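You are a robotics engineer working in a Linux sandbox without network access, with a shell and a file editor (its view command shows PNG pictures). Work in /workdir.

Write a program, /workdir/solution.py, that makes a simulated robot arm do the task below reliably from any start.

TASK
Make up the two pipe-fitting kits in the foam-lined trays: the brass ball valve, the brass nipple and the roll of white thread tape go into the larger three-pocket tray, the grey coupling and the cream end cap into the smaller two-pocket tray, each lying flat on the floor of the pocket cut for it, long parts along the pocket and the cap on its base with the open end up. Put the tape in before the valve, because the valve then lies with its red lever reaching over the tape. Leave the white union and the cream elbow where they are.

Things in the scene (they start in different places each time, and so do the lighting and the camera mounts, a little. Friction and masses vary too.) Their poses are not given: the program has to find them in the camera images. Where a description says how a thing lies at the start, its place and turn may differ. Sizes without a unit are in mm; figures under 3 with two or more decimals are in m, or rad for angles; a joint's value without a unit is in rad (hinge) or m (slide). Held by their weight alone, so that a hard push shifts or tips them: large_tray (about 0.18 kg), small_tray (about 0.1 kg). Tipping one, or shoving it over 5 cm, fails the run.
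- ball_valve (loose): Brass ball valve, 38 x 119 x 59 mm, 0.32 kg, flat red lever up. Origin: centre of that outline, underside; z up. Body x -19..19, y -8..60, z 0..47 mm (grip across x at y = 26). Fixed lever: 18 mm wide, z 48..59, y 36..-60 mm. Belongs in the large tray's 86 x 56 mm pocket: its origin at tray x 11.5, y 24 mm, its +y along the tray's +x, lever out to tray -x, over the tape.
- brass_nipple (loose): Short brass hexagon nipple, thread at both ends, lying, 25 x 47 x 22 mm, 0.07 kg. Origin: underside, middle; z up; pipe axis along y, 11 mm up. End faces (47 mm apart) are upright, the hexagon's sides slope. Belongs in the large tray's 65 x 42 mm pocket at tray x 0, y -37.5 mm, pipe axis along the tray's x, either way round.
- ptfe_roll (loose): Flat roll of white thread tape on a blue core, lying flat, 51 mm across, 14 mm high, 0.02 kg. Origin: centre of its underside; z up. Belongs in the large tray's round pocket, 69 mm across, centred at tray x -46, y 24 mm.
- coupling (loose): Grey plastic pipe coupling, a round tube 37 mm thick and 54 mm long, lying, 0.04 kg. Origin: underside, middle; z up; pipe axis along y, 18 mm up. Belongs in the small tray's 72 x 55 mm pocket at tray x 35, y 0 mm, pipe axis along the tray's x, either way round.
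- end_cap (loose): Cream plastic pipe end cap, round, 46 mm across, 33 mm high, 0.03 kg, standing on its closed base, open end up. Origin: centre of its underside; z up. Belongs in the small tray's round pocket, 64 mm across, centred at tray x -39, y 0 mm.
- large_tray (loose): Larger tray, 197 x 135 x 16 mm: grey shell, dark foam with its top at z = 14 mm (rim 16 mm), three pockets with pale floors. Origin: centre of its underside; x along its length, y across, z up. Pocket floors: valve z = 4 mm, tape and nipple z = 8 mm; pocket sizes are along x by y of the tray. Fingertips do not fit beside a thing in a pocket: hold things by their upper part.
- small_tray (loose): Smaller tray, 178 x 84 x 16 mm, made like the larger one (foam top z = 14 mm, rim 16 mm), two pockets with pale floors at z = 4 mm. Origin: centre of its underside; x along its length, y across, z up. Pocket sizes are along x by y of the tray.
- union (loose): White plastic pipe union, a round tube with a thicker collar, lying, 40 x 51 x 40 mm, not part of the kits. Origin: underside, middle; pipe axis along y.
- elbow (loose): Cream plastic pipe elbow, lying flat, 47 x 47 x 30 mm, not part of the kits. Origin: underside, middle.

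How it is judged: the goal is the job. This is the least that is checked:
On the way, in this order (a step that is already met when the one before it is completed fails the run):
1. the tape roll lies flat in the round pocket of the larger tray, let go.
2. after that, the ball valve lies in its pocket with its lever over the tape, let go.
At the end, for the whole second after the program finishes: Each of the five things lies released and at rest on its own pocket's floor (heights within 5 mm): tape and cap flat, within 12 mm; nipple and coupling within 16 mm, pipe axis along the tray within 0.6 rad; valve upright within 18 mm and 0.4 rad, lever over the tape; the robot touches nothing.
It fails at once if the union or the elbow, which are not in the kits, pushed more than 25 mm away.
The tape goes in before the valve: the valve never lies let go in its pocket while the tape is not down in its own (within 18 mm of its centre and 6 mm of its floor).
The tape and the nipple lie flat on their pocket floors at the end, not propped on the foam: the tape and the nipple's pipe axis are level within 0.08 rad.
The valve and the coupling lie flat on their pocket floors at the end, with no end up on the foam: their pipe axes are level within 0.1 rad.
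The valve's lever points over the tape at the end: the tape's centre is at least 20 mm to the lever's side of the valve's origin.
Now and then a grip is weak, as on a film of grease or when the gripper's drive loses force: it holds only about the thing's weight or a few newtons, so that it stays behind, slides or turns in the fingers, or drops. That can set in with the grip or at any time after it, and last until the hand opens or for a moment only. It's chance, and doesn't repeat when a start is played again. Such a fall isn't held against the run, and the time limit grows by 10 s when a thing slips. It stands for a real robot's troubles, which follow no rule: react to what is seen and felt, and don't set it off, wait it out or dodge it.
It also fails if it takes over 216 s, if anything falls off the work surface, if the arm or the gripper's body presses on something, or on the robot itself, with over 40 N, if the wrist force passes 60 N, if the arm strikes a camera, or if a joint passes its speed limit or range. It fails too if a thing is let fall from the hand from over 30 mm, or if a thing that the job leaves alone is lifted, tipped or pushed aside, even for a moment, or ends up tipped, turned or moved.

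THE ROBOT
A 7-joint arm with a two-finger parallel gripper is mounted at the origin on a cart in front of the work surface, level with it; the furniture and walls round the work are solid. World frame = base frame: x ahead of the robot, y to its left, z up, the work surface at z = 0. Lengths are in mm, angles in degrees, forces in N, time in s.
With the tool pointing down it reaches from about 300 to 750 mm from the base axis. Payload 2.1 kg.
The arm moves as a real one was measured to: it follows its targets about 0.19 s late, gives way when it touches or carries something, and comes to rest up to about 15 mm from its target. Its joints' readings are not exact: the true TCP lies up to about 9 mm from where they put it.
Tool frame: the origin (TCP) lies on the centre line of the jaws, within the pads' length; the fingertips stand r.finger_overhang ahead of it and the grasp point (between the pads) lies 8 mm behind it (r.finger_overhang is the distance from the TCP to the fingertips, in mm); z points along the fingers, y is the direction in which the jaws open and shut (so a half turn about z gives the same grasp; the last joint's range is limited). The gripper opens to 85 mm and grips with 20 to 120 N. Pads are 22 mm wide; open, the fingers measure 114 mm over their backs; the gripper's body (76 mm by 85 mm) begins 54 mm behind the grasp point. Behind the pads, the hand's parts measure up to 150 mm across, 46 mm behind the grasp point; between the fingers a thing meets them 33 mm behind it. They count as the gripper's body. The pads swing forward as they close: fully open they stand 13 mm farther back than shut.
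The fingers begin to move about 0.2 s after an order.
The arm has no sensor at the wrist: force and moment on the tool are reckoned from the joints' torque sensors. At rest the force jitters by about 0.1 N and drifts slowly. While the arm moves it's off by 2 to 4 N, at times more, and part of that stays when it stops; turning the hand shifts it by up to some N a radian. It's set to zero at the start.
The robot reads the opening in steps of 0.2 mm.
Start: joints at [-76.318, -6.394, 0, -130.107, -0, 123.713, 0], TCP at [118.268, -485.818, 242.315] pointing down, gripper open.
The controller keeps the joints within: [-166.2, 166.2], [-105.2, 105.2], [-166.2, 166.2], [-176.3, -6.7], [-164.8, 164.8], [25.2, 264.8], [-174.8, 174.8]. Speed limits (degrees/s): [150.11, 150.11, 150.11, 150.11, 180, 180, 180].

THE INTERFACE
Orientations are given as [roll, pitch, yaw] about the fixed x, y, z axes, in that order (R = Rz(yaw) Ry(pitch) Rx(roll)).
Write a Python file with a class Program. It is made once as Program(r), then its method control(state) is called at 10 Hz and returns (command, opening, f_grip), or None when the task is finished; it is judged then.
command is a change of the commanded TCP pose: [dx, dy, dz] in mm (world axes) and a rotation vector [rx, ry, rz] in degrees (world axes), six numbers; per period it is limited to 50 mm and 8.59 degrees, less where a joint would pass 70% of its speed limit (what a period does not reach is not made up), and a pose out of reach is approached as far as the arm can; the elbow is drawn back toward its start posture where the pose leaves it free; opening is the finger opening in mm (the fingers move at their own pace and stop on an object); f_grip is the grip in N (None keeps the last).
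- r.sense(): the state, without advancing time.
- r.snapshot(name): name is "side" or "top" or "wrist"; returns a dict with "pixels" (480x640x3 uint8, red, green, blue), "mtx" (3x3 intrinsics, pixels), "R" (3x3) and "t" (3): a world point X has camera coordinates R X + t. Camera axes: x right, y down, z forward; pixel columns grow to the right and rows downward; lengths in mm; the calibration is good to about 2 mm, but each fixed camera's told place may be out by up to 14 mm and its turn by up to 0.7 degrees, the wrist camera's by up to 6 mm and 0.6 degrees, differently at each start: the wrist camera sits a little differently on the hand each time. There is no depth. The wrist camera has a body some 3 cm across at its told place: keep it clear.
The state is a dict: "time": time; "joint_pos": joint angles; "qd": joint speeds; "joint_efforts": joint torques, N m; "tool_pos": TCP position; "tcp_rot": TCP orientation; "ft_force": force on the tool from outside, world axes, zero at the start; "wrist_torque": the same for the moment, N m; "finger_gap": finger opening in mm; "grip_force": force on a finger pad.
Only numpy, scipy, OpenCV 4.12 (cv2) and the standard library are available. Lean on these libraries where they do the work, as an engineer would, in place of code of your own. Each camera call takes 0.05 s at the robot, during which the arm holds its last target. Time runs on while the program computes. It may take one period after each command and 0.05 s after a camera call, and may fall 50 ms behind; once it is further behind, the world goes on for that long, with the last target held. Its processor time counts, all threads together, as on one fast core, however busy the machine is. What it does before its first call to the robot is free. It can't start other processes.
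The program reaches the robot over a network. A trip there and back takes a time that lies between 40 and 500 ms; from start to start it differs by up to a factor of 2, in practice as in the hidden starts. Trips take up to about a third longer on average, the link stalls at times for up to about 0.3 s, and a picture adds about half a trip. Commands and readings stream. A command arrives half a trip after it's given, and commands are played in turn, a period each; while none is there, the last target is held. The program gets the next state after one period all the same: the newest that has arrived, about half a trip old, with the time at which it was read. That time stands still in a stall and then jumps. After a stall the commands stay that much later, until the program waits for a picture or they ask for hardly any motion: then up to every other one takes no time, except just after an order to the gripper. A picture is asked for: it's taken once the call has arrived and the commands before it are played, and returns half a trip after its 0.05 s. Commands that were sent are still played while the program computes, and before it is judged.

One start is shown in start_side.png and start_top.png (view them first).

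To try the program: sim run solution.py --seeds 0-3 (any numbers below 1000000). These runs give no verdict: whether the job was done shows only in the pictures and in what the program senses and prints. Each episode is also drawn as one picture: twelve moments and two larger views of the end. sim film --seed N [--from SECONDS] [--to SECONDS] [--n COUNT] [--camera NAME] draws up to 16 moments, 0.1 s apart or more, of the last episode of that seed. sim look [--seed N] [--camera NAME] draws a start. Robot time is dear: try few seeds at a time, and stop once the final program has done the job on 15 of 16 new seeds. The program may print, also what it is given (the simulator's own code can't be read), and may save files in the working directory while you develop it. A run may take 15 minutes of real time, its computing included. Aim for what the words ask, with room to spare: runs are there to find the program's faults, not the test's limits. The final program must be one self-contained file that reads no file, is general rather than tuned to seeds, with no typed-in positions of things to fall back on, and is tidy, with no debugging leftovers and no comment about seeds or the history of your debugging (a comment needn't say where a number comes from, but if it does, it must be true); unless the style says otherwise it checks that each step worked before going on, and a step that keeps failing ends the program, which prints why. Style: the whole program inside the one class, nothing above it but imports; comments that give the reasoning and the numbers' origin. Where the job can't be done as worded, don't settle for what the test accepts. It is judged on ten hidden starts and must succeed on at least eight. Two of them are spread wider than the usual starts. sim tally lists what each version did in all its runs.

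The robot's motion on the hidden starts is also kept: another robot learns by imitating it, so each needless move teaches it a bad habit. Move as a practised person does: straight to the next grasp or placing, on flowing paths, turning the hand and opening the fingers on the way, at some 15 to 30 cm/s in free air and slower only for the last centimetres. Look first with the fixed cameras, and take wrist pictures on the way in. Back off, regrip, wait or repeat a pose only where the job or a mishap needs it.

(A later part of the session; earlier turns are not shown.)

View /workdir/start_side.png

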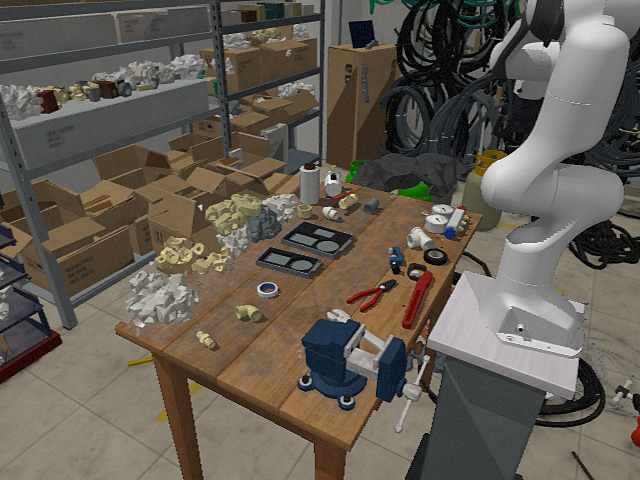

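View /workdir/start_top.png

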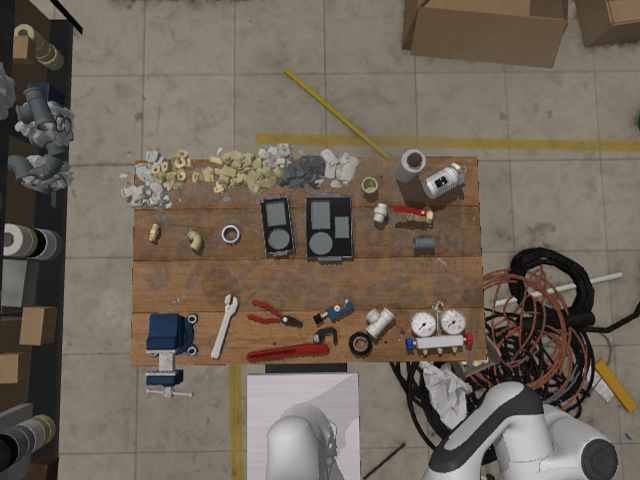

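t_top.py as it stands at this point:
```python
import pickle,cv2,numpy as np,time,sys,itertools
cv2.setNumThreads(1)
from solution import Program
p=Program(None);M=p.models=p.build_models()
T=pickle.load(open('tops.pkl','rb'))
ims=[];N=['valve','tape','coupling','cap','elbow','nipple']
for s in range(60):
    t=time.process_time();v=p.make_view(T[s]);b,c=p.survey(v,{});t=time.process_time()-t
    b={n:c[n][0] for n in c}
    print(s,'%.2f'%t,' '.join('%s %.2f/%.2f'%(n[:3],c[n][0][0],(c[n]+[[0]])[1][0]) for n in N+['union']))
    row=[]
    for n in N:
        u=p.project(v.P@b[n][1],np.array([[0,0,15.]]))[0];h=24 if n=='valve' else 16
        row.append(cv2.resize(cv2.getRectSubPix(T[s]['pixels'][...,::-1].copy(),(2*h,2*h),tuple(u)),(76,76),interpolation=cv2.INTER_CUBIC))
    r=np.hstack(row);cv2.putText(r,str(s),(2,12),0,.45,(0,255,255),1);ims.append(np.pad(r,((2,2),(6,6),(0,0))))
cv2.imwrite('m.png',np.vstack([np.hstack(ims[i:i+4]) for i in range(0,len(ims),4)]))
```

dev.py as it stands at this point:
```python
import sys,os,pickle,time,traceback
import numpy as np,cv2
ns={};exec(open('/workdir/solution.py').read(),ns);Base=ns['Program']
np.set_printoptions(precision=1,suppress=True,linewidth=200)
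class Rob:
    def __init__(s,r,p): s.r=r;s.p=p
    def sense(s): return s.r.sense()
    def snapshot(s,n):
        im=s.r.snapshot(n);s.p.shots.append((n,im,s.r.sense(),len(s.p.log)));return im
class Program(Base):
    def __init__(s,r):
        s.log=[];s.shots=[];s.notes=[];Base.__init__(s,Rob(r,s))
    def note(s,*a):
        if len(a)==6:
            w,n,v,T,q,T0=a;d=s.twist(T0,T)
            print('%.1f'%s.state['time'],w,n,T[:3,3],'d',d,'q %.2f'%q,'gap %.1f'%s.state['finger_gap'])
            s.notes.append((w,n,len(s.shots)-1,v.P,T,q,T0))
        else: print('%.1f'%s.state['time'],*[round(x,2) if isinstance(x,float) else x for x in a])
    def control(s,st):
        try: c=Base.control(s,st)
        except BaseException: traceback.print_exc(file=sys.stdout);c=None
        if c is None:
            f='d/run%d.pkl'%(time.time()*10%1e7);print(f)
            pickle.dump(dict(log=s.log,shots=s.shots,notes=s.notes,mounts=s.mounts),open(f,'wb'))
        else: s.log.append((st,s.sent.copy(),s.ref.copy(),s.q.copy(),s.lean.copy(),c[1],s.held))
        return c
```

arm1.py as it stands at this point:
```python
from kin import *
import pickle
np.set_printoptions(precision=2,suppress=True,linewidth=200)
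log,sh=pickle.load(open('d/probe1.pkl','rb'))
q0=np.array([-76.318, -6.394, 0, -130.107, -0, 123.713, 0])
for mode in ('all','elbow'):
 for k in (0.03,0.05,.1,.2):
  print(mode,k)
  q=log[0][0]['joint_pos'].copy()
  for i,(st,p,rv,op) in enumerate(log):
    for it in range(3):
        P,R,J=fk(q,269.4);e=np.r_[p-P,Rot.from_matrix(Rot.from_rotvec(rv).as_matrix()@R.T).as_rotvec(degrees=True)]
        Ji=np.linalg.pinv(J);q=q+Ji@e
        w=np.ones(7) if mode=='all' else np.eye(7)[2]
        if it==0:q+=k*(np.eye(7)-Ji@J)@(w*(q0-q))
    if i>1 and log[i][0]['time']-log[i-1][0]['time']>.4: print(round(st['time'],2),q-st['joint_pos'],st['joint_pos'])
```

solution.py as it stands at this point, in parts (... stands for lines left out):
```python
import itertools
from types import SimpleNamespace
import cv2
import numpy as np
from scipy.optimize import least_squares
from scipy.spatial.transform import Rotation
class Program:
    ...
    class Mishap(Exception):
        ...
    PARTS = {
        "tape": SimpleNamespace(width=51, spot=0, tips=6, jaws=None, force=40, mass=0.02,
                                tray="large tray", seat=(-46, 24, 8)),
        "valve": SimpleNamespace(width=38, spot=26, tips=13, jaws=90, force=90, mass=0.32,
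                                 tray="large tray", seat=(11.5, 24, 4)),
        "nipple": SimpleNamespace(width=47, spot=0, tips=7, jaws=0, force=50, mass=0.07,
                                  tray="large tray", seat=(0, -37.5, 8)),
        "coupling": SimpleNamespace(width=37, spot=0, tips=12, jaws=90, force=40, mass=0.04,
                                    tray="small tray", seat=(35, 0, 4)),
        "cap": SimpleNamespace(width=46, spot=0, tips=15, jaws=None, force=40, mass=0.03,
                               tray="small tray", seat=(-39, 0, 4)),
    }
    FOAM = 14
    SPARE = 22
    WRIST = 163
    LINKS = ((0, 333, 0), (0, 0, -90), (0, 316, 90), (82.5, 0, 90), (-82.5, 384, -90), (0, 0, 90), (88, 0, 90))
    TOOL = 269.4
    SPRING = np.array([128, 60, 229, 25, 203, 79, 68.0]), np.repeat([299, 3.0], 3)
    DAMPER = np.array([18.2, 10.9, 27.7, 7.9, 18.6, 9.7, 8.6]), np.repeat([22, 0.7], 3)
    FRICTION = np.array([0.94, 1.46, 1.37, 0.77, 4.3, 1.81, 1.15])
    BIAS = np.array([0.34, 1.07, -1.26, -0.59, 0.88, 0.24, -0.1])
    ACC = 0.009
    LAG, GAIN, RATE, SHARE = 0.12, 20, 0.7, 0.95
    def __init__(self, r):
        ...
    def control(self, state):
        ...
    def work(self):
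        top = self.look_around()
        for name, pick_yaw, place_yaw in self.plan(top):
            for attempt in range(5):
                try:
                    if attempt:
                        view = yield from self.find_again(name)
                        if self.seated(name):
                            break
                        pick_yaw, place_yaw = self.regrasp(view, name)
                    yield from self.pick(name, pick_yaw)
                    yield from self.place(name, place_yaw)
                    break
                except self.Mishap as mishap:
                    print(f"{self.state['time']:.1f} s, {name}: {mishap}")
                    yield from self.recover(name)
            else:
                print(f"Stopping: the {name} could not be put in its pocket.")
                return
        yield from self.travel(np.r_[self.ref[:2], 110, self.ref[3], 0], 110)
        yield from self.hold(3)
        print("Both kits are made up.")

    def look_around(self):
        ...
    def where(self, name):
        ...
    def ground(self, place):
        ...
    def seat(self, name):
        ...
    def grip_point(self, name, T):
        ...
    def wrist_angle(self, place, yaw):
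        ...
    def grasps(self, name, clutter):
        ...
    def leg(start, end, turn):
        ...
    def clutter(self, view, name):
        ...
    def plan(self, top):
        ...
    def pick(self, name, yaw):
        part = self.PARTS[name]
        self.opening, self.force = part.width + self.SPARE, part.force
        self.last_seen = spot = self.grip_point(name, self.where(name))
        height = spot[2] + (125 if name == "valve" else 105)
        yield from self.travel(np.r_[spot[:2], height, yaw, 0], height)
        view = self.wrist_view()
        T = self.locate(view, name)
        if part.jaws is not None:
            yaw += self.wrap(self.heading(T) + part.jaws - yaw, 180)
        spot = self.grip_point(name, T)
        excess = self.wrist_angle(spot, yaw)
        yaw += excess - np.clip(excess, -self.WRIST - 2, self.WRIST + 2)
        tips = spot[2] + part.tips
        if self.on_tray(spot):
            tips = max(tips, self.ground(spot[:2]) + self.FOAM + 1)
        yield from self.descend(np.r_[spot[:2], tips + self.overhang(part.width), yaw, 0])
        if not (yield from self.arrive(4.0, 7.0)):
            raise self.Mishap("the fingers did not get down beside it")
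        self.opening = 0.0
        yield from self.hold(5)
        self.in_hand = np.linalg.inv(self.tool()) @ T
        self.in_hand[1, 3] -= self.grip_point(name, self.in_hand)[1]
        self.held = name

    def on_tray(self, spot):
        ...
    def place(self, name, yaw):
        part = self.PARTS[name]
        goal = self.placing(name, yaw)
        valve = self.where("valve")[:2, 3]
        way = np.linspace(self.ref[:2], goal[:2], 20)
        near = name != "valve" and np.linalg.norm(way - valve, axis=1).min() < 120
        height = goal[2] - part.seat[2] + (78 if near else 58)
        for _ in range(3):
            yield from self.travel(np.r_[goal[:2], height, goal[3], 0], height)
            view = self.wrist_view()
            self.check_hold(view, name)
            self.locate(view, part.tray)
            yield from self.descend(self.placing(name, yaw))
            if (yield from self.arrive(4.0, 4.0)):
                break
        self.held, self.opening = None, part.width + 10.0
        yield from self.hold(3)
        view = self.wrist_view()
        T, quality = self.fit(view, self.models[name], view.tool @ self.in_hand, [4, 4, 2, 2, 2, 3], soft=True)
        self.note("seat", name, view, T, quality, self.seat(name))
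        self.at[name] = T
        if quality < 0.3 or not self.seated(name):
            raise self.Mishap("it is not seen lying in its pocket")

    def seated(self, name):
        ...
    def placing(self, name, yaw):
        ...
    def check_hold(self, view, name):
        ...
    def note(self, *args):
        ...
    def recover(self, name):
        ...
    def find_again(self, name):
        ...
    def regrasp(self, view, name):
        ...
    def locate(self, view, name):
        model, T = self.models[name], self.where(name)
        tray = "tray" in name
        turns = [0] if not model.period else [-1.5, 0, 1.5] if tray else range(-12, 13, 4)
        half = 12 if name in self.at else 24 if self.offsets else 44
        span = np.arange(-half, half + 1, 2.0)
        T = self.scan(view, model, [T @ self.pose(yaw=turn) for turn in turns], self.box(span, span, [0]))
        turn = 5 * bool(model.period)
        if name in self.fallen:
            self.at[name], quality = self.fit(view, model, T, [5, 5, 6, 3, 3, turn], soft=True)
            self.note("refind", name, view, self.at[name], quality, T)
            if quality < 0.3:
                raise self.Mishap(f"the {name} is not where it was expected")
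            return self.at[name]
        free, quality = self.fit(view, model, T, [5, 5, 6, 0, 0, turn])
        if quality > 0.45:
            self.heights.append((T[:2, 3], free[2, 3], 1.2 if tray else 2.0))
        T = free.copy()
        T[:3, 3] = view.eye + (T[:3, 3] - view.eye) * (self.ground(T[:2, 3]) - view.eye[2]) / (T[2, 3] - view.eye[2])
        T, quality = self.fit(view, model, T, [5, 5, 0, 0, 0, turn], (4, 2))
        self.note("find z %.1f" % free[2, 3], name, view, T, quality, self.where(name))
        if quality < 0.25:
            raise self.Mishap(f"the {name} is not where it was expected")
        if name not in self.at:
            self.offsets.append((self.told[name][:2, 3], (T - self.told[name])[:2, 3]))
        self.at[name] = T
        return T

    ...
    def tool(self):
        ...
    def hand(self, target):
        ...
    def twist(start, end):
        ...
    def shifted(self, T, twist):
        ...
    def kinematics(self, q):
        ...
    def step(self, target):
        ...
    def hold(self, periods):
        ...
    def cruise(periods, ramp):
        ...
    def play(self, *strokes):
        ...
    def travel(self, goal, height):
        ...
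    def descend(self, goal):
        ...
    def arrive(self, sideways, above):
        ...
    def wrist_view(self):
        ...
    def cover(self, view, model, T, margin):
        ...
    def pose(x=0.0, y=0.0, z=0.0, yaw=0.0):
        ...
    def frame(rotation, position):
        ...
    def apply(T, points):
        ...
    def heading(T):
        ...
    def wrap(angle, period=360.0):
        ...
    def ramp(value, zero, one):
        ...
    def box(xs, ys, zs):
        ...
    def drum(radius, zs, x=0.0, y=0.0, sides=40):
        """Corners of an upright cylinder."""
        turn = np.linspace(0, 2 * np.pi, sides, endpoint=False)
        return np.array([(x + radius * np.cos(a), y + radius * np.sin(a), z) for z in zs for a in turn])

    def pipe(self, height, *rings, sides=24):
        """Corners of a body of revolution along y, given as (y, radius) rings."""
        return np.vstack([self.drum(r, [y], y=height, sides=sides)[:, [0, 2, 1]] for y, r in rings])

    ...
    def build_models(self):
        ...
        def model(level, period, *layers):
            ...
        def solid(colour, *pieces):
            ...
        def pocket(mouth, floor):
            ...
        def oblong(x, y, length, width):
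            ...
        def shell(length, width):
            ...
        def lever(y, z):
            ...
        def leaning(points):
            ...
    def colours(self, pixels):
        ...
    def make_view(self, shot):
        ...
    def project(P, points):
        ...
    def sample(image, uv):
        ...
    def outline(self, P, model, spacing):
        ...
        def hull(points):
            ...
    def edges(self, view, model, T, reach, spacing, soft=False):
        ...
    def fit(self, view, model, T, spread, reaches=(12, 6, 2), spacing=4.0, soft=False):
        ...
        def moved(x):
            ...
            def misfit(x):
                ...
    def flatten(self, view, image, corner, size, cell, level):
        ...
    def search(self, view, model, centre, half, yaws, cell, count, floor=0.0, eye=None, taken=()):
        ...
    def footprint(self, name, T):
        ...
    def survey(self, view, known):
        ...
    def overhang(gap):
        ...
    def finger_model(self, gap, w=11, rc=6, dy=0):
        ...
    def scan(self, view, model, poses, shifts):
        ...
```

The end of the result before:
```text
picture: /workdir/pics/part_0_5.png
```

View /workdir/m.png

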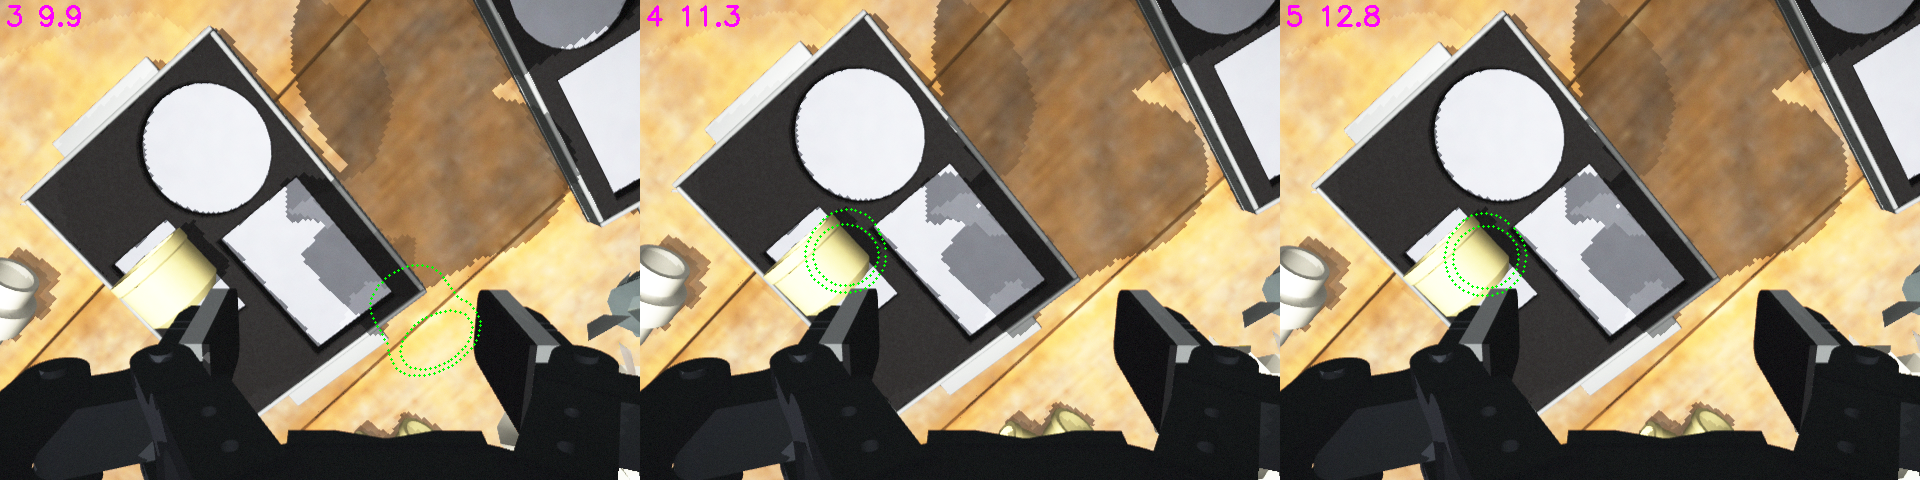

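```bash
cd /workdir; cat > clr.py <<'E'
import pickle,cv2,numpy as np
from solution import Program
p=Program(None);T=pickle.load(open('tops.pkl','rb'));out=[]
for s in range(60):
    k,sp=p.survey(p.make_view(T[s]),{})
    for n,part in p.PARTS.items():
        if sp[n][0][0]<.9 or part.jaws is None: continue
        c=p.grip_point(n,k[n]);r=[]
        for jaws,w in ((part.jaws,part.width),(90-part.jaws,dict(valve=0,nipple=25,coupling=54)[n])):
            pts=p.box(np.linspace(-12,12,5),[w/2+11,w/2+18,w/2+25],[0]);pts=p.apply(p.pose(*c,p.heading(k[n])+jaws),np.vstack([pts,-pts]))
            r.append(min((-cv2.pointPolygonTest(p.footprint(o,k[o]),tuple(q[:2]),True),o) for o in k if o!=n and sp[o][0][0]>.9 for q in pts))
        out.append((round(r[0][0]),s,n,r[0][1],round(r[1][0])))
for o in sorted(out)[:16]:print(o)
E
OMP_NUM_THREADS=1 python3 clr.py; cat solution.py | sed -n '1,60p'
```

```text
(-11, 56, 'nipple', 'valve', 24)
(-2, 14, 'nipple', 'valve', 28)
(2, 58, 'valve', 'union', 34)
(3, 19, 'nipple', 'valve', 42)
(5, 9, 'coupling', 'elbow', 39)
(5, 16, 'valve', 'large tray', 37)
(5, 44, 'valve', 'nipple', 38)
(6, 50, 'coupling', 'tape', 46)
(7, 59, 'coupling', 'elbow', 30)
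(8, 44, 'nipple', 'valve', 21)
(8, 46, 'valve', 'small tray', 38)
(10, 2, 'valve', 'large tray', 42)
(10, 18, 'nipple', 'tape', 1)
(10, 51, 'nipple', 'valve', 0)
(11, 0, 'coupling', 'valve', 54)
(11, 14, 'valve', 'nipple', 30)
import itertools
from types import SimpleNamespace

import cv2
import numpy as np
from scipy.optimize import least_squares
from scipy.spatial.transform import Rotation


class Program:
    """Makes up the two pipe-fitting kits."""

    class Mishap(Exception):
        """A step did not work; the part is looked for again and taken anew."""

    PARTS = {
        "tape": SimpleNamespace(width=51, spot=0, tips=6, jaws=None, force=40, mass=0.02,
                                tray="large tray", seat=(-46, 24, 8)),
        "valve": SimpleNamespace(width=38, spot=26, tips=13, jaws=90, force=90, mass=0.32,
                                 tray="large tray", seat=(11.5, 24, 4)),
        "nipple": SimpleNamespace(width=47, spot=0, tips=7, jaws=0, force=50, mass=0.07,
                                  tray="large tray", seat=(0, -37.5, 8)),
        "coupling": SimpleNamespace(width=37, spot=0, tips=12, jaws=90, force=40, mass=0.04,
                                    tray="small tray", seat=(35, 0, 4)),
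        "cap": SimpleNamespace(width=46, spot=0, tips=15, jaws=None, force=40, mass=0.03,
                               tray="small tray", seat=(-39, 0, 4)),
    }
    FOAM = 14
    SPARE = 22
    WRIST = 163
    LINKS = ((0, 333, 0), (0, 0, -90), (0, 316, 90), (82.5, 0, 90), (-82.5, 384, -90), (0, 0, 90), (88, 0, 90))
    TOOL = 269.4
    SPRING = np.array([128, 60, 229, 25, 203, 79, 68.0]), np.repeat([299, 3.0], 3)
    DAMPER = np.array([18.2, 10.9, 27.7, 7.9, 18.6, 9.7, 8.6]), np.repeat([22, 0.7], 3)
    FRICTION = np.array([0.94, 1.46, 1.37, 0.77, 4.3, 1.81, 1.15])
    BIAS = np.array([0.34, 1.07, -1.26, -0.59, 0.88, 0.24, -0.1])
    ACC = 0.009
    LAG, GAIN, RATE, SHARE = 0.12, 20, 0.7, 0.95

    def __init__(self, r):
        self.r = r
        self.models = self.build_models()
        self.job = self.work()
        self.opening, self.force, self.held = 85.0, 40.0, None
        self.lean, self.change = np.zeros(7), np.zeros(7)
        self.speed = np.zeros(5)
        self.heights, self.offsets, self.mounts = [], [], []

    def control(self, state):
        self.state = state
        return next(self.job, None)

    # ------------------------------------------------------------------ the job

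    def work(self):
        top = self.look_around()
        for name, pick_yaw, place_yaw in self.plan(top):
            for attempt in range(5):
                try:
                    if attempt:
```

```bash
cd /workdir; cp solution.py sol_v1.py; cat > solution.py <<'E'
import itertools
from types import SimpleNamespace

import cv2
import numpy as np
from scipy.optimize import least_squares
from scipy.spatial.transform import Rotation


class Program:
    """Makes up the two pipe-fitting kits.

    One top picture finds everything to within 3 cm and settles the order of the parts and the turn
    of the hand. Each part then takes three wrist pictures: on the way in to it, on the way in to its
    pocket (which also shows how it sits in the fingers) and as it is let go. Things are measured by
    fitting the outline of their known shape to the picture, and the wrist camera is calibrated on
    the fingertips, so the errors of the cameras' mounts and of the joint readings drop out.

    The job is a generator that yields one command per period. Poses are 4 x 4 matrices, a target for
    the hand is [x, y, z, yaw, pitch], lengths are in mm and angles in degrees.
    """

    class Mishap(Exception):
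        """A step did not work: the part is looked for again and taken anew."""

    # From the task's description, in each part's own frame:
    #   width   across the jaws
    #   centre  the point that is brought between the pads
    #   tips    height of the fingertips over the underside: no less than the pocket's depth, since
    #           they do not fit in beside the part
    #   jaws    hand's yaw less the part's, None for round parts. The nipple is held by its upright
    #           end faces, because its sloping hexagon would roll.
    #   seat    the part's origin in its tray's frame
    PARTS = {
        "tape": SimpleNamespace(width=51, centre=(0, 0, 7), tips=6, jaws=None, force=40, mass=0.02,
                                tray="large tray", seat=(-46, 24, 8)),
        "valve": SimpleNamespace(width=38, centre=(0, 26, 17), tips=13, jaws=90, force=90, mass=0.32,
                                 tray="large tray", seat=(11.5, 24, 4)),
        "nipple": SimpleNamespace(width=47, centre=(0, 0, 11), tips=7, jaws=0, force=50, mass=0.07,
                                  tray="large tray", seat=(0, -37.5, 8)),
        "coupling": SimpleNamespace(width=37, centre=(0, 0, 18), tips=12, jaws=90, force=40, mass=0.04,
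                                    tray="small tray", seat=(35, 0, 4)),
        "cap": SimpleNamespace(width=46, centre=(0, 0, 17), tips=15, jaws=None, force=40, mass=0.03,
                               tray="small tray", seat=(-39, 0, 4)),
    }
    TRAYS = ("large tray", "small tray")
    FOAM = 14  # height of the trays' foam
    SPARE = 22  # opening beyond a part's width: 11 mm a side against some 3 mm of error
    WRIST = 163  # the last joint ends at 174.8; the rest is for the elbow's swing and late corrections
    TRIES = 7  # per part: standing an upturned cap on its base takes three of them

    # The arm's links (modified Denavit-Hartenberg a, d, alpha) and last joint to TCP. They reproduce
    # the robot's own TCP readings.
    LINKS = ((0, 333, 0), (0, 0, -90), (0, 316, 90), (82.5, 0, 90), (-82.5, 384, -90), (0, 0, 90), (88, 0, 90))
    TOOL = 269.4
    # The arm hangs on its target by springs and dampers (per joint, and at the tool) and is held back
    # by dry friction and a steady torque. SI units, fitted to recorded motion of this arm.
    SPRING = np.array([128, 60, 229, 25, 203, 79, 68.0]), np.repeat([299, 3.0], 3)
    DAMPER = np.array([18.2, 10.9, 27.7, 7.9, 18.6, 9.7, 8.6]), np.repeat([22, 0.7], 3)
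    FRICTION = np.array([0.94, 1.46, 1.37, 0.77, 4.3, 1.81, 1.15])
    BIAS = np.array([0.34, 1.07, -1.26, -0.59, 0.88, 0.24, -0.1])

    def __init__(self, r):
        self.r = r
        self.models = self.build_models()
        self.job = self.work()
        self.opening, self.force = 85.0, 40.0
        self.held, self.held_width, self.in_hand = None, 0, None
        self.last_seen = None  # where the part in work was last known to be
        self.told, self.sure = {}, set()  # poses by the top camera; the things it saw clearly
        self.at = {}  # poses by the wrist camera
        self.fallen = set()  # parts that may no longer lie flat on the bench
        self.heights, self.offsets, self.mounts = [], [], []  # what the wrist pictures say about calibration
        self.lean, self.joint_step, self.pace = np.zeros(7), np.zeros(7), np.zeros(5)

    def control(self, state):
        self.state = state
        return next(self.job, None)

    # ---------------------------------------------------------------- the job

    def work(self):
        self.look_around()
        missing = [name for name in self.TRAYS if name not in self.sure]
        missing += [name for name in self.PARTS if name not in self.told]
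        if missing:
            print(f"Stopping: the top camera does not find the {missing[0]}.")
            return
        for name, *yaws in self.plan():
            if not (yield from self.put_away(name, *yaws)):
                print(f"Stopping: the {name} could not be put in its pocket.")
                return
        yield from self.travel(np.r_[self.ref[:2], 110, self.ref[3], 0], 110)
        print("Both kits are made up.")

    def put_away(self, name, pick_yaw, place_yaw):
        """Bring one part into its pocket, starting afresh after each mishap. True once it is seen there."""
        for attempt in range(self.TRIES):
            try:
                if attempt:
                    if not (yield from self.find_again(name)):
                        print(f"The {name} is nowhere to be seen.")
                        return False
                    if self.seated(name):
                        return True
                    if self.tipped(name):
                        yield from self.stand_up(name)
                        continue
                    options = self.grasps(name)
                    cost = options[:, 2] + self.crowding(name, options[:, 0], self.PARTS)
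                    pick_yaw, place_yaw = options[np.argmin(cost + np.abs(options[:, 0] - self.ref[3]) / 50), :2]
                yield from self.pick(name, pick_yaw)
                yield from self.place(name, place_yaw)
                return True
            except self.Mishap as mishap:
                print(f"{self.state['time']:.1f} s, {name}: {mishap}.")
                yield from self.recover()
        return False

    def pick(self, name, yaw):
        part = self.PARTS[name]
        self.last_seen = spot = self.centre(name, self.where(name))
        crowded = self.crowding(name, [yaw], self.told)[0] > 0
        # From here the whole part is in the picture and the open fingers clear everything.
        height = self.ground(spot) + (125 if name == "valve" else 105)
        yield from self.travel(np.r_[spot[:2], height, yaw, 0], height, part.width + self.SPARE - 8 * crowded)
        T = self.locate(self.wrist_view(), name)
        spot = self.centre(name, T)
        if part.jaws is not None:
            yaw += self.wrap(self.heading(T) + part.jaws - yaw, 180)
        tips = spot[2] - part.centre[2] + part.tips
        tips = max(tips, self.ground(spot) + (self.FOAM + 1 if self.on_tray(spot) else 4))
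        goal = np.r_[spot[:2], tips + self.overhang(part.width), self.within_wrist(spot, yaw, 2), 0]
        yield from self.grasp(name, goal, part.width)

    def grasp(self, name, goal, width):
        yield from self.descend(goal)
        if not (yield from self.arrive(7)):
            raise self.Mishap("the fingers did not get down beside it")
        # The fingers start after 0.2 s and need as long again. Orders and moves are played in turn, so
        # the lift can follow at once; step() checks the opening from then on.
        self.opening, self.force = 0.0, self.PARTS[name].force
        yield from self.hold(5)
        self.in_hand = np.linalg.inv(self.tool()) @ self.at[name]
        self.in_hand[1, 3] -= self.centre(name, self.in_hand)[1]  # the jaws centre it
        self.held, self.held_width = name, width

    def place(self, name, yaw):
        part = self.PARTS[name]
        goal = self.placing(name, yaw)
        # Carry low, so that a slip is a short fall: 17 mm over the other things, which stand up to
        # 41 mm high, or over the valve (up to 63 mm) if that is near the way.
        way = np.linspace(self.ref[:2], goal[:2], 20)
        near_valve = name != "valve" and np.linalg.norm(way - self.where("valve")[:2, 3], axis=1).min() < 120
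        height = goal[2] - part.seat[2] + (80 if near_valve else 58)
        for _ in range(3):
            yield from self.travel(np.r_[goal[:2], height, goal[3], 0], height)
            view = self.wrist_view()
            self.check_hold(view, name)
            self.locate(view, part.tray)
            yield from self.descend(self.placing(name, yaw))
            if (yield from self.arrive(4)):
                break
        else:
            raise self.Mishap("it does not go down into its pocket")
        # Open only a little, to keep clear of the neighbours; the picture fills the wait for the fingers.
        self.held, self.opening = None, part.width + 10.0
        yield from self.hold(3)
        self.check_seat(self.wrist_view(), name)

    def placing(self, name, yaw):
        """The hand's target that lays the held part level on the middle of its pocket's floor."""
        part, seat = self.PARTS[name], self.seat(name)
        # Undo a swing about the jaws' axis by tilting the hand. Under 6 degrees the part settles by
        # itself, and for the nipple such a swing is only a turn about its own axis.
        pitch = np.degrees(np.arctan2(-self.in_hand[0, 2], -self.in_hand[2, 2]))
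        pitch = 0 if abs(pitch) < 6 or name == "nipple" else np.clip(pitch, -35, 35)
        if part.jaws is not None:
            yaw += self.wrap(self.heading(seat) - self.heading(self.hand([0, 0, 0, yaw, pitch]) @ self.in_hand), 180)
        yaw = self.within_wrist(seat[:2, 3], yaw, 5)
        position = self.centre(name, seat) - self.centre(name, self.hand([0, 0, 0, yaw, pitch]) @ self.in_hand)
        foam = seat[2, 3] - part.seat[2] + self.FOAM
        position[2] = max(position[2], foam + 0.5 + self.tip_depth(part.width, pitch))
        return np.r_[position, yaw, pitch]

    def seated(self, name):
        """Whether the part lies in its pocket: 9 mm of room each way, and on the foam it is 6 mm higher."""
        off = np.linalg.inv(self.seat(name)) @ self.at[name]
        shift = self.centre(name, off) - self.PARTS[name].centre
        period = self.models[name].period
        slope = np.degrees(np.arcsin(min(1, abs(off[2, 1]) if period else np.hypot(*off[:2, 2]))))
        return (np.hypot(*shift[:2]) < (12 if period else 10) and abs(shift[2]) < 4 and slope < 6
                and not self.tipped(name) and (not period or abs(self.wrap(self.heading(off), period)) < 18))

    # ---------------------------------------------------------------- planning

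    def plan(self):
        """The quickest order and turns of the hand, as (part, yaw to pick, yaw to place)."""
        grasps = {name: self.grasps(name) for name in self.PARTS}
        in_way = {(name, other): self.crowding(name, grasps[name][:, 0], [other])
                  for name, other in itertools.permutations(self.PARTS, 2)}
        best_cost, best = np.inf, None
        for order in itertools.permutations(self.PARTS):
            # The thin tape waits until the bench's height has been measured, and the coupling is not
            # last because it may roll for a moment.
            if order.index("tape") > order.index("valve") or order[0] == "tape" or order[-1] == "coupling":
                continue
            place, yaws, costs, paths = self.ref[:3], self.ref[3:4], np.zeros(1), [[]]
            for i, name in enumerate(order):
                options = grasps[name]
                total = (costs[:, None] + options[:, 2] + sum(in_way[name, other] for other in order[i + 1:])
                         + self.leg(place, self.where(name)[:3, 3], options[:, 0] - yaws[:, None]))
                paths = [paths[k] + [(name, *option[:2])] for k, option in zip(total.argmin(axis=0), options)]
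                place, yaws, costs = self.seat(name)[:3, 3], options[:, 1], total.min(axis=0)
            if costs.min() < best_cost:
                best_cost, best = costs.min(), paths[costs.argmin()]
        return best

    def grasps(self, name):
        """Rows of (yaw to pick, yaw to place, cost in seconds) that the last joint can reach."""
        part, T = self.PARTS[name], self.where(name)
        start, end = self.centre(name, T), self.centre(name, self.seat(name))
        along = self.heading(self.where(part.tray))
        options = []
        if part.jaws is None:
            for yaw in np.arange(-180, 181, 15.0):
                # The cap is set down with the jaws across its tray, away from the coupling.
                askew = self.wrap(yaw - along, 180)
                options.append((yaw, yaw - askew + np.clip(askew, -35, 35) if name == "cap" else yaw, 0))
        else:
            period = self.models[name].period
            for half, turns in itertools.product(range(-2, 3), repeat=2):
                # A valve that must be turned right round can need a little more than the last joint
                # has; its ball can be gripped askew.
                square = self.heading(T) + part.jaws + 180 * half
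                yaw = self.within_wrist(start, square)
                if abs(yaw - square) <= (18 if name == "valve" else 0.01):
                    turn = self.wrap(along - 90 - self.heading(T), period) + period * turns
                    options.append((yaw, yaw + turn, 0.2 * abs(yaw - square)))
        # Where the fingers, the knuckles above them and the camera's line of sight pass over the bench.
        inner = (part.width + self.SPARE) / 2
        zones = ((10, self.beside(inner, inner + 18)), (3, self.beside(inner, 80)),
                 (3, self.box([-60, -45, -30], [-20, 0, 20], [0])))
        fixed = [other for other in self.told if other not in self.PARTS]
        rows = []
        for pick, place, cost in options:
            if max(abs(self.within_wrist(start, pick) - pick), abs(self.within_wrist(end, place) - place)) < 0.01:
                cost += sum(weight * self.clutter(self.apply(self.pose(*start, pick), zone)) for weight, zone in zones)
                rows.append((pick, place, cost + self.crowding(name, [pick], fixed)[0] + self.leg(start, end, place - pick)))
        return np.array(rows)

    @staticmethod
    def leg(start, end, turn):
        """Seconds for a move at the speeds of travel(), plus a charge for turning the hand at all."""
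        return np.maximum(np.linalg.norm((end - start)[:2]) / 280, np.abs(turn) / 73) + np.abs(turn) / 150

    def beside(self, inner, outer):
        """Points under both fingers, seen from the hand."""
        spots = self.box(np.linspace(-12, 12, 3), np.linspace(inner, outer, 4), [0])
        return np.vstack([spots, -spots])

    def crowding(self, name, yaws, others):
        """For each yaw, 2 s for every mm that the open fingers (14 mm thick) come within 8 mm of another thing."""
        inner = (self.PARTS[name].width + self.SPARE) / 2
        spot, fingers = self.centre(name, self.where(name)), self.beside(inner, inner + 14)
        outlines = self.footprints(other for other in others if other != name)
        return np.array([2 * max(0, 8 - self.room(self.apply(self.pose(*spot, yaw), fingers), outlines)) for yaw in yaws])

    def footprints(self, names):
        return [self.footprint(name, self.where(name)) for name in names]

    def footprint(self, name, T):
        return cv2.convexHull(np.float32(self.apply(T, self.corners(self.models[name]))[:, :2]))[:, 0]

    @staticmethod
    def room(spots, outlines):
        """Least distance from the points to the outlines, negative inside one."""
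        return min((-cv2.pointPolygonTest(outline, (float(p[0]), float(p[1])), True)
                    for outline in outlines for p in spots), default=np.inf)

    def on_tray(self, spot):
        return self.room([spot], self.footprints(self.TRAYS)) < 0

    def clutter(self, spots):
        """The share of the points at which the first top picture shows tools or heaps."""
        seen = np.c_[spots[:, :2] - self.top_offset(spots[0]), np.full(len(spots), 15)]
        return self.sample(self.clutter_map, self.project(self.top.P, seen)[None]).mean()

    def within_wrist(self, place, yaw, more=0):
        """The nearest yaw that the last joint allows; that joint stands at the arm's bearing less the yaw."""
        bearing = np.degrees(np.arctan2(place[1], place[0]))
        return np.clip(yaw, bearing - self.WRIST - more, bearing + self.WRIST + more)

    # ---------------------------------------------------------------- where things are

    def look_around(self):
        self.top = self.make_view(self.r.snapshot("top"))
        # With the arm at rest, a wrist picture tells where the camera is said to sit on the hand.
        shot = self.r.snapshot("wrist")
        self.state = self.r.sense()
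        self.sent = self.tool()
        self.mount = self.frame(shot["R"], shot["t"]) @ self.sent
        self.q = np.array(self.state["joint_pos"], float)
        self.ref = np.r_[self.sent[:3, 3], self.heading(self.sent), 0]
        self.survey(self.top)
        self.clutter_map = np.float32(1 - self.top.colour["wood"])
        for name, T in self.told.items():
            self.blank(self.clutter_map, self.top.P @ T, self.models[name], 2)

    def survey(self, view):
        """Find every thing in the top picture.

        The union and the elbow are looked for too, so that they claim their own places and are not
        taken for parts of the same colour. The best matches claim theirs first.
        """
        for group in (["large tray"], ["small tray"], ["valve", "tape"], ["coupling", "union", "cap", "elbow", "nipple"]):
            taken = self.footprints(self.sure)
            found = []
            for name in group:
                model, tray = self.models[name], name in self.TRAYS
                yaws = np.arange(0, model.period or 1, 6 if tray else 10 if name == "valve" else 20)
                # The window is the part of the bench that the arm reaches with its tool down.
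                for T, peak in self.search(view, model, (545, 0), (210, 360 if tray else 490), yaws,
                                           5 if tray else 2.5, 2 if tray else 6, taken):
                    T, edge = self.fit(view, model, T, [10, 10, 0, 0, 0, 10 * bool(model.period)], (3, 2), 1.5)
                    out_of_reach = max(0, np.hypot(*T[:2, 3]) - 730) / 150
                    found.append((peak + edge - out_of_reach, name, T))
            for score, name, T in sorted(found, key=lambda match: -match[0]):
                if name not in self.told and self.room([T[:2, 3]], self.footprints(self.sure)) > 3:
                    self.told[name] = T
                    # Things in the open score 1 to 1.8; the heaps of like-coloured fittings up to 0.9.
                    if score > (0.95 if name in self.TRAYS + ("valve", "tape") else 1.1):
                        self.sure.add(name)

    def where(self, name):
        """The best known pose: by the wrist camera, else by the top camera with its error taken off."""
        if name in self.at:
            return self.at[name]
        T = self.told[name].copy()
        T[:2, 3] += self.top_offset(T[:2, 3])
        T[2, 3] = self.ground(T[:2, 3])
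        return T

    def top_offset(self, place):
        """The top camera's error near a place, from the things that both cameras have seen."""
        if not self.offsets:
            return np.zeros(2)
        places, shifts = np.array(self.offsets).transpose(1, 0, 2)
        return np.average(shifts, 0, 1 / (100 + np.linalg.norm(places - place[:2], axis=1)) ** 2)

    def ground(self, place):
        """The bench's height in the arm's own readings: nominally 0 +- 5, measured nearby counts most."""
        weights = [1 / (error ** 2 + (0.006 * np.linalg.norm(at - place[:2])) ** 2) for at, _, error in self.heights]
        return np.average([0] + [z for _, z, _ in self.heights], weights=[1 / 25] + weights)

    def seat(self, name):
        part = self.PARTS[name]
        return self.where(part.tray) @ self.pose(*part.seat, -90)

    def centre(self, name, T):
        return self.apply(T, self.PARTS[name].centre)

    def wrist_view(self):
        """A wrist picture, with the camera's place corrected and the fingers masked out."""
        shot = self.r.snapshot("wrist")
        self.state = self.r.sense()
        view = self.make_view(shot)
        view.tool = np.linalg.inv(self.frame(shot["R"], shot["t"])) @ self.mount
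        view.P = shot["mtx"] @ self.mount[:3]
        fingers = self.finger_model(self.state["finger_gap"])
        if len(self.mounts) < 3 and not self.held and self.ref[2] > 80:
            # Where the empty fingertips appear shows how far (up to 6 mm) the camera is off its told place.
            span = np.arange(-8, 8.1, 0.8)
            T = self.scan(view, fingers, [np.eye(4)], self.box(span, span, [-5, -2.5, 0, 2.5, 5]))
            self.mounts.append(self.fit(view, fingers, T, [3, 3, 3, 0, 0, 0.5], (7, 4, 2), 3.0))
        view.P = view.P @ max(self.mounts, key=lambda mount: mount[1])[0]
        self.blank(view.clear, view.P, fingers, 2)
        view.P = view.P @ np.linalg.inv(view.tool)
        return view

    def locate(self, view, name):
        """Measure a thing near its expected pose in a wrist picture, and keep the result."""
        model, expected, tray = self.models[name], self.where(name), name in self.TRAYS
        turns = [0] if not model.period else [-1.5, 0, 1.5] if tray else range(-12, 13, 4)
        turn = 5 * bool(model.period)
        # The top camera is out by up to 30 mm until the first wrist picture has shown by how much.
        for half in (12, 30) if name in self.at else (24, 44) if self.offsets else (44,):
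            span = np.arange(-half, half + 1, 2.0)
            T = self.scan(view, model, [expected @ self.pose(yaw=t) for t in turns], self.box(span, span, [0]))
            if name in self.fallen:
                T, quality = self.fit(view, model, T, [5, 5, 6, 3, 3, 5], soft=self.on_tray(T[:2, 3]))
            else:
                # Its apparent size gives its distance, and so the bench's height: to 1 or 2 mm.
                sized, quality = self.fit(view, model, T, [5, 5, 6, 0, 0, turn])
                if quality > 0.6:
                    self.heights.append((T[:2, 3], sized[2, 3], 1.2 if tray else 2.0))
                    T, eye = sized, self.eye(view.P)
                    T[:3, 3] = eye + (T[:3, 3] - eye) * (self.ground(T[:2, 3]) - eye[2]) / (T[2, 3] - eye[2])
                T, quality = self.fit(view, model, T, [5, 5, 0, 0, 0, turn], (6, 3, 2))
            if quality > 0.45:
                break
        # A thing that is half hidden in a heap still shows 0.4 of its outline.
        if quality < (0.25 if name in self.sure or name in self.at else 0.4):
            raise self.Mishap(f"the {name} is not where it was expected")
        if name not in self.at:
            self.offsets.append((self.told[name][:2, 3], (T - self.told[name])[:2, 3]))
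        self.at[name] = T
        return T

    def check_hold(self, view, name):
        """Measure how the part sits in the fingers, where a weak grip lets it slide or swing."""
        part, model = self.PARTS[name], self.models[name]
        hand = SimpleNamespace(**{**vars(view), "P": view.P @ view.tool})
        valve = name == "valve"  # held by its ball, it can also roll and turn
        spread = [4, 1, 2, 1 + 3 * valve, 4 * (name != "nipple"), 3 * valve]
        T, quality = self.fit(hand, model, self.in_hand, spread, soft=True)
        if quality < 0.62:
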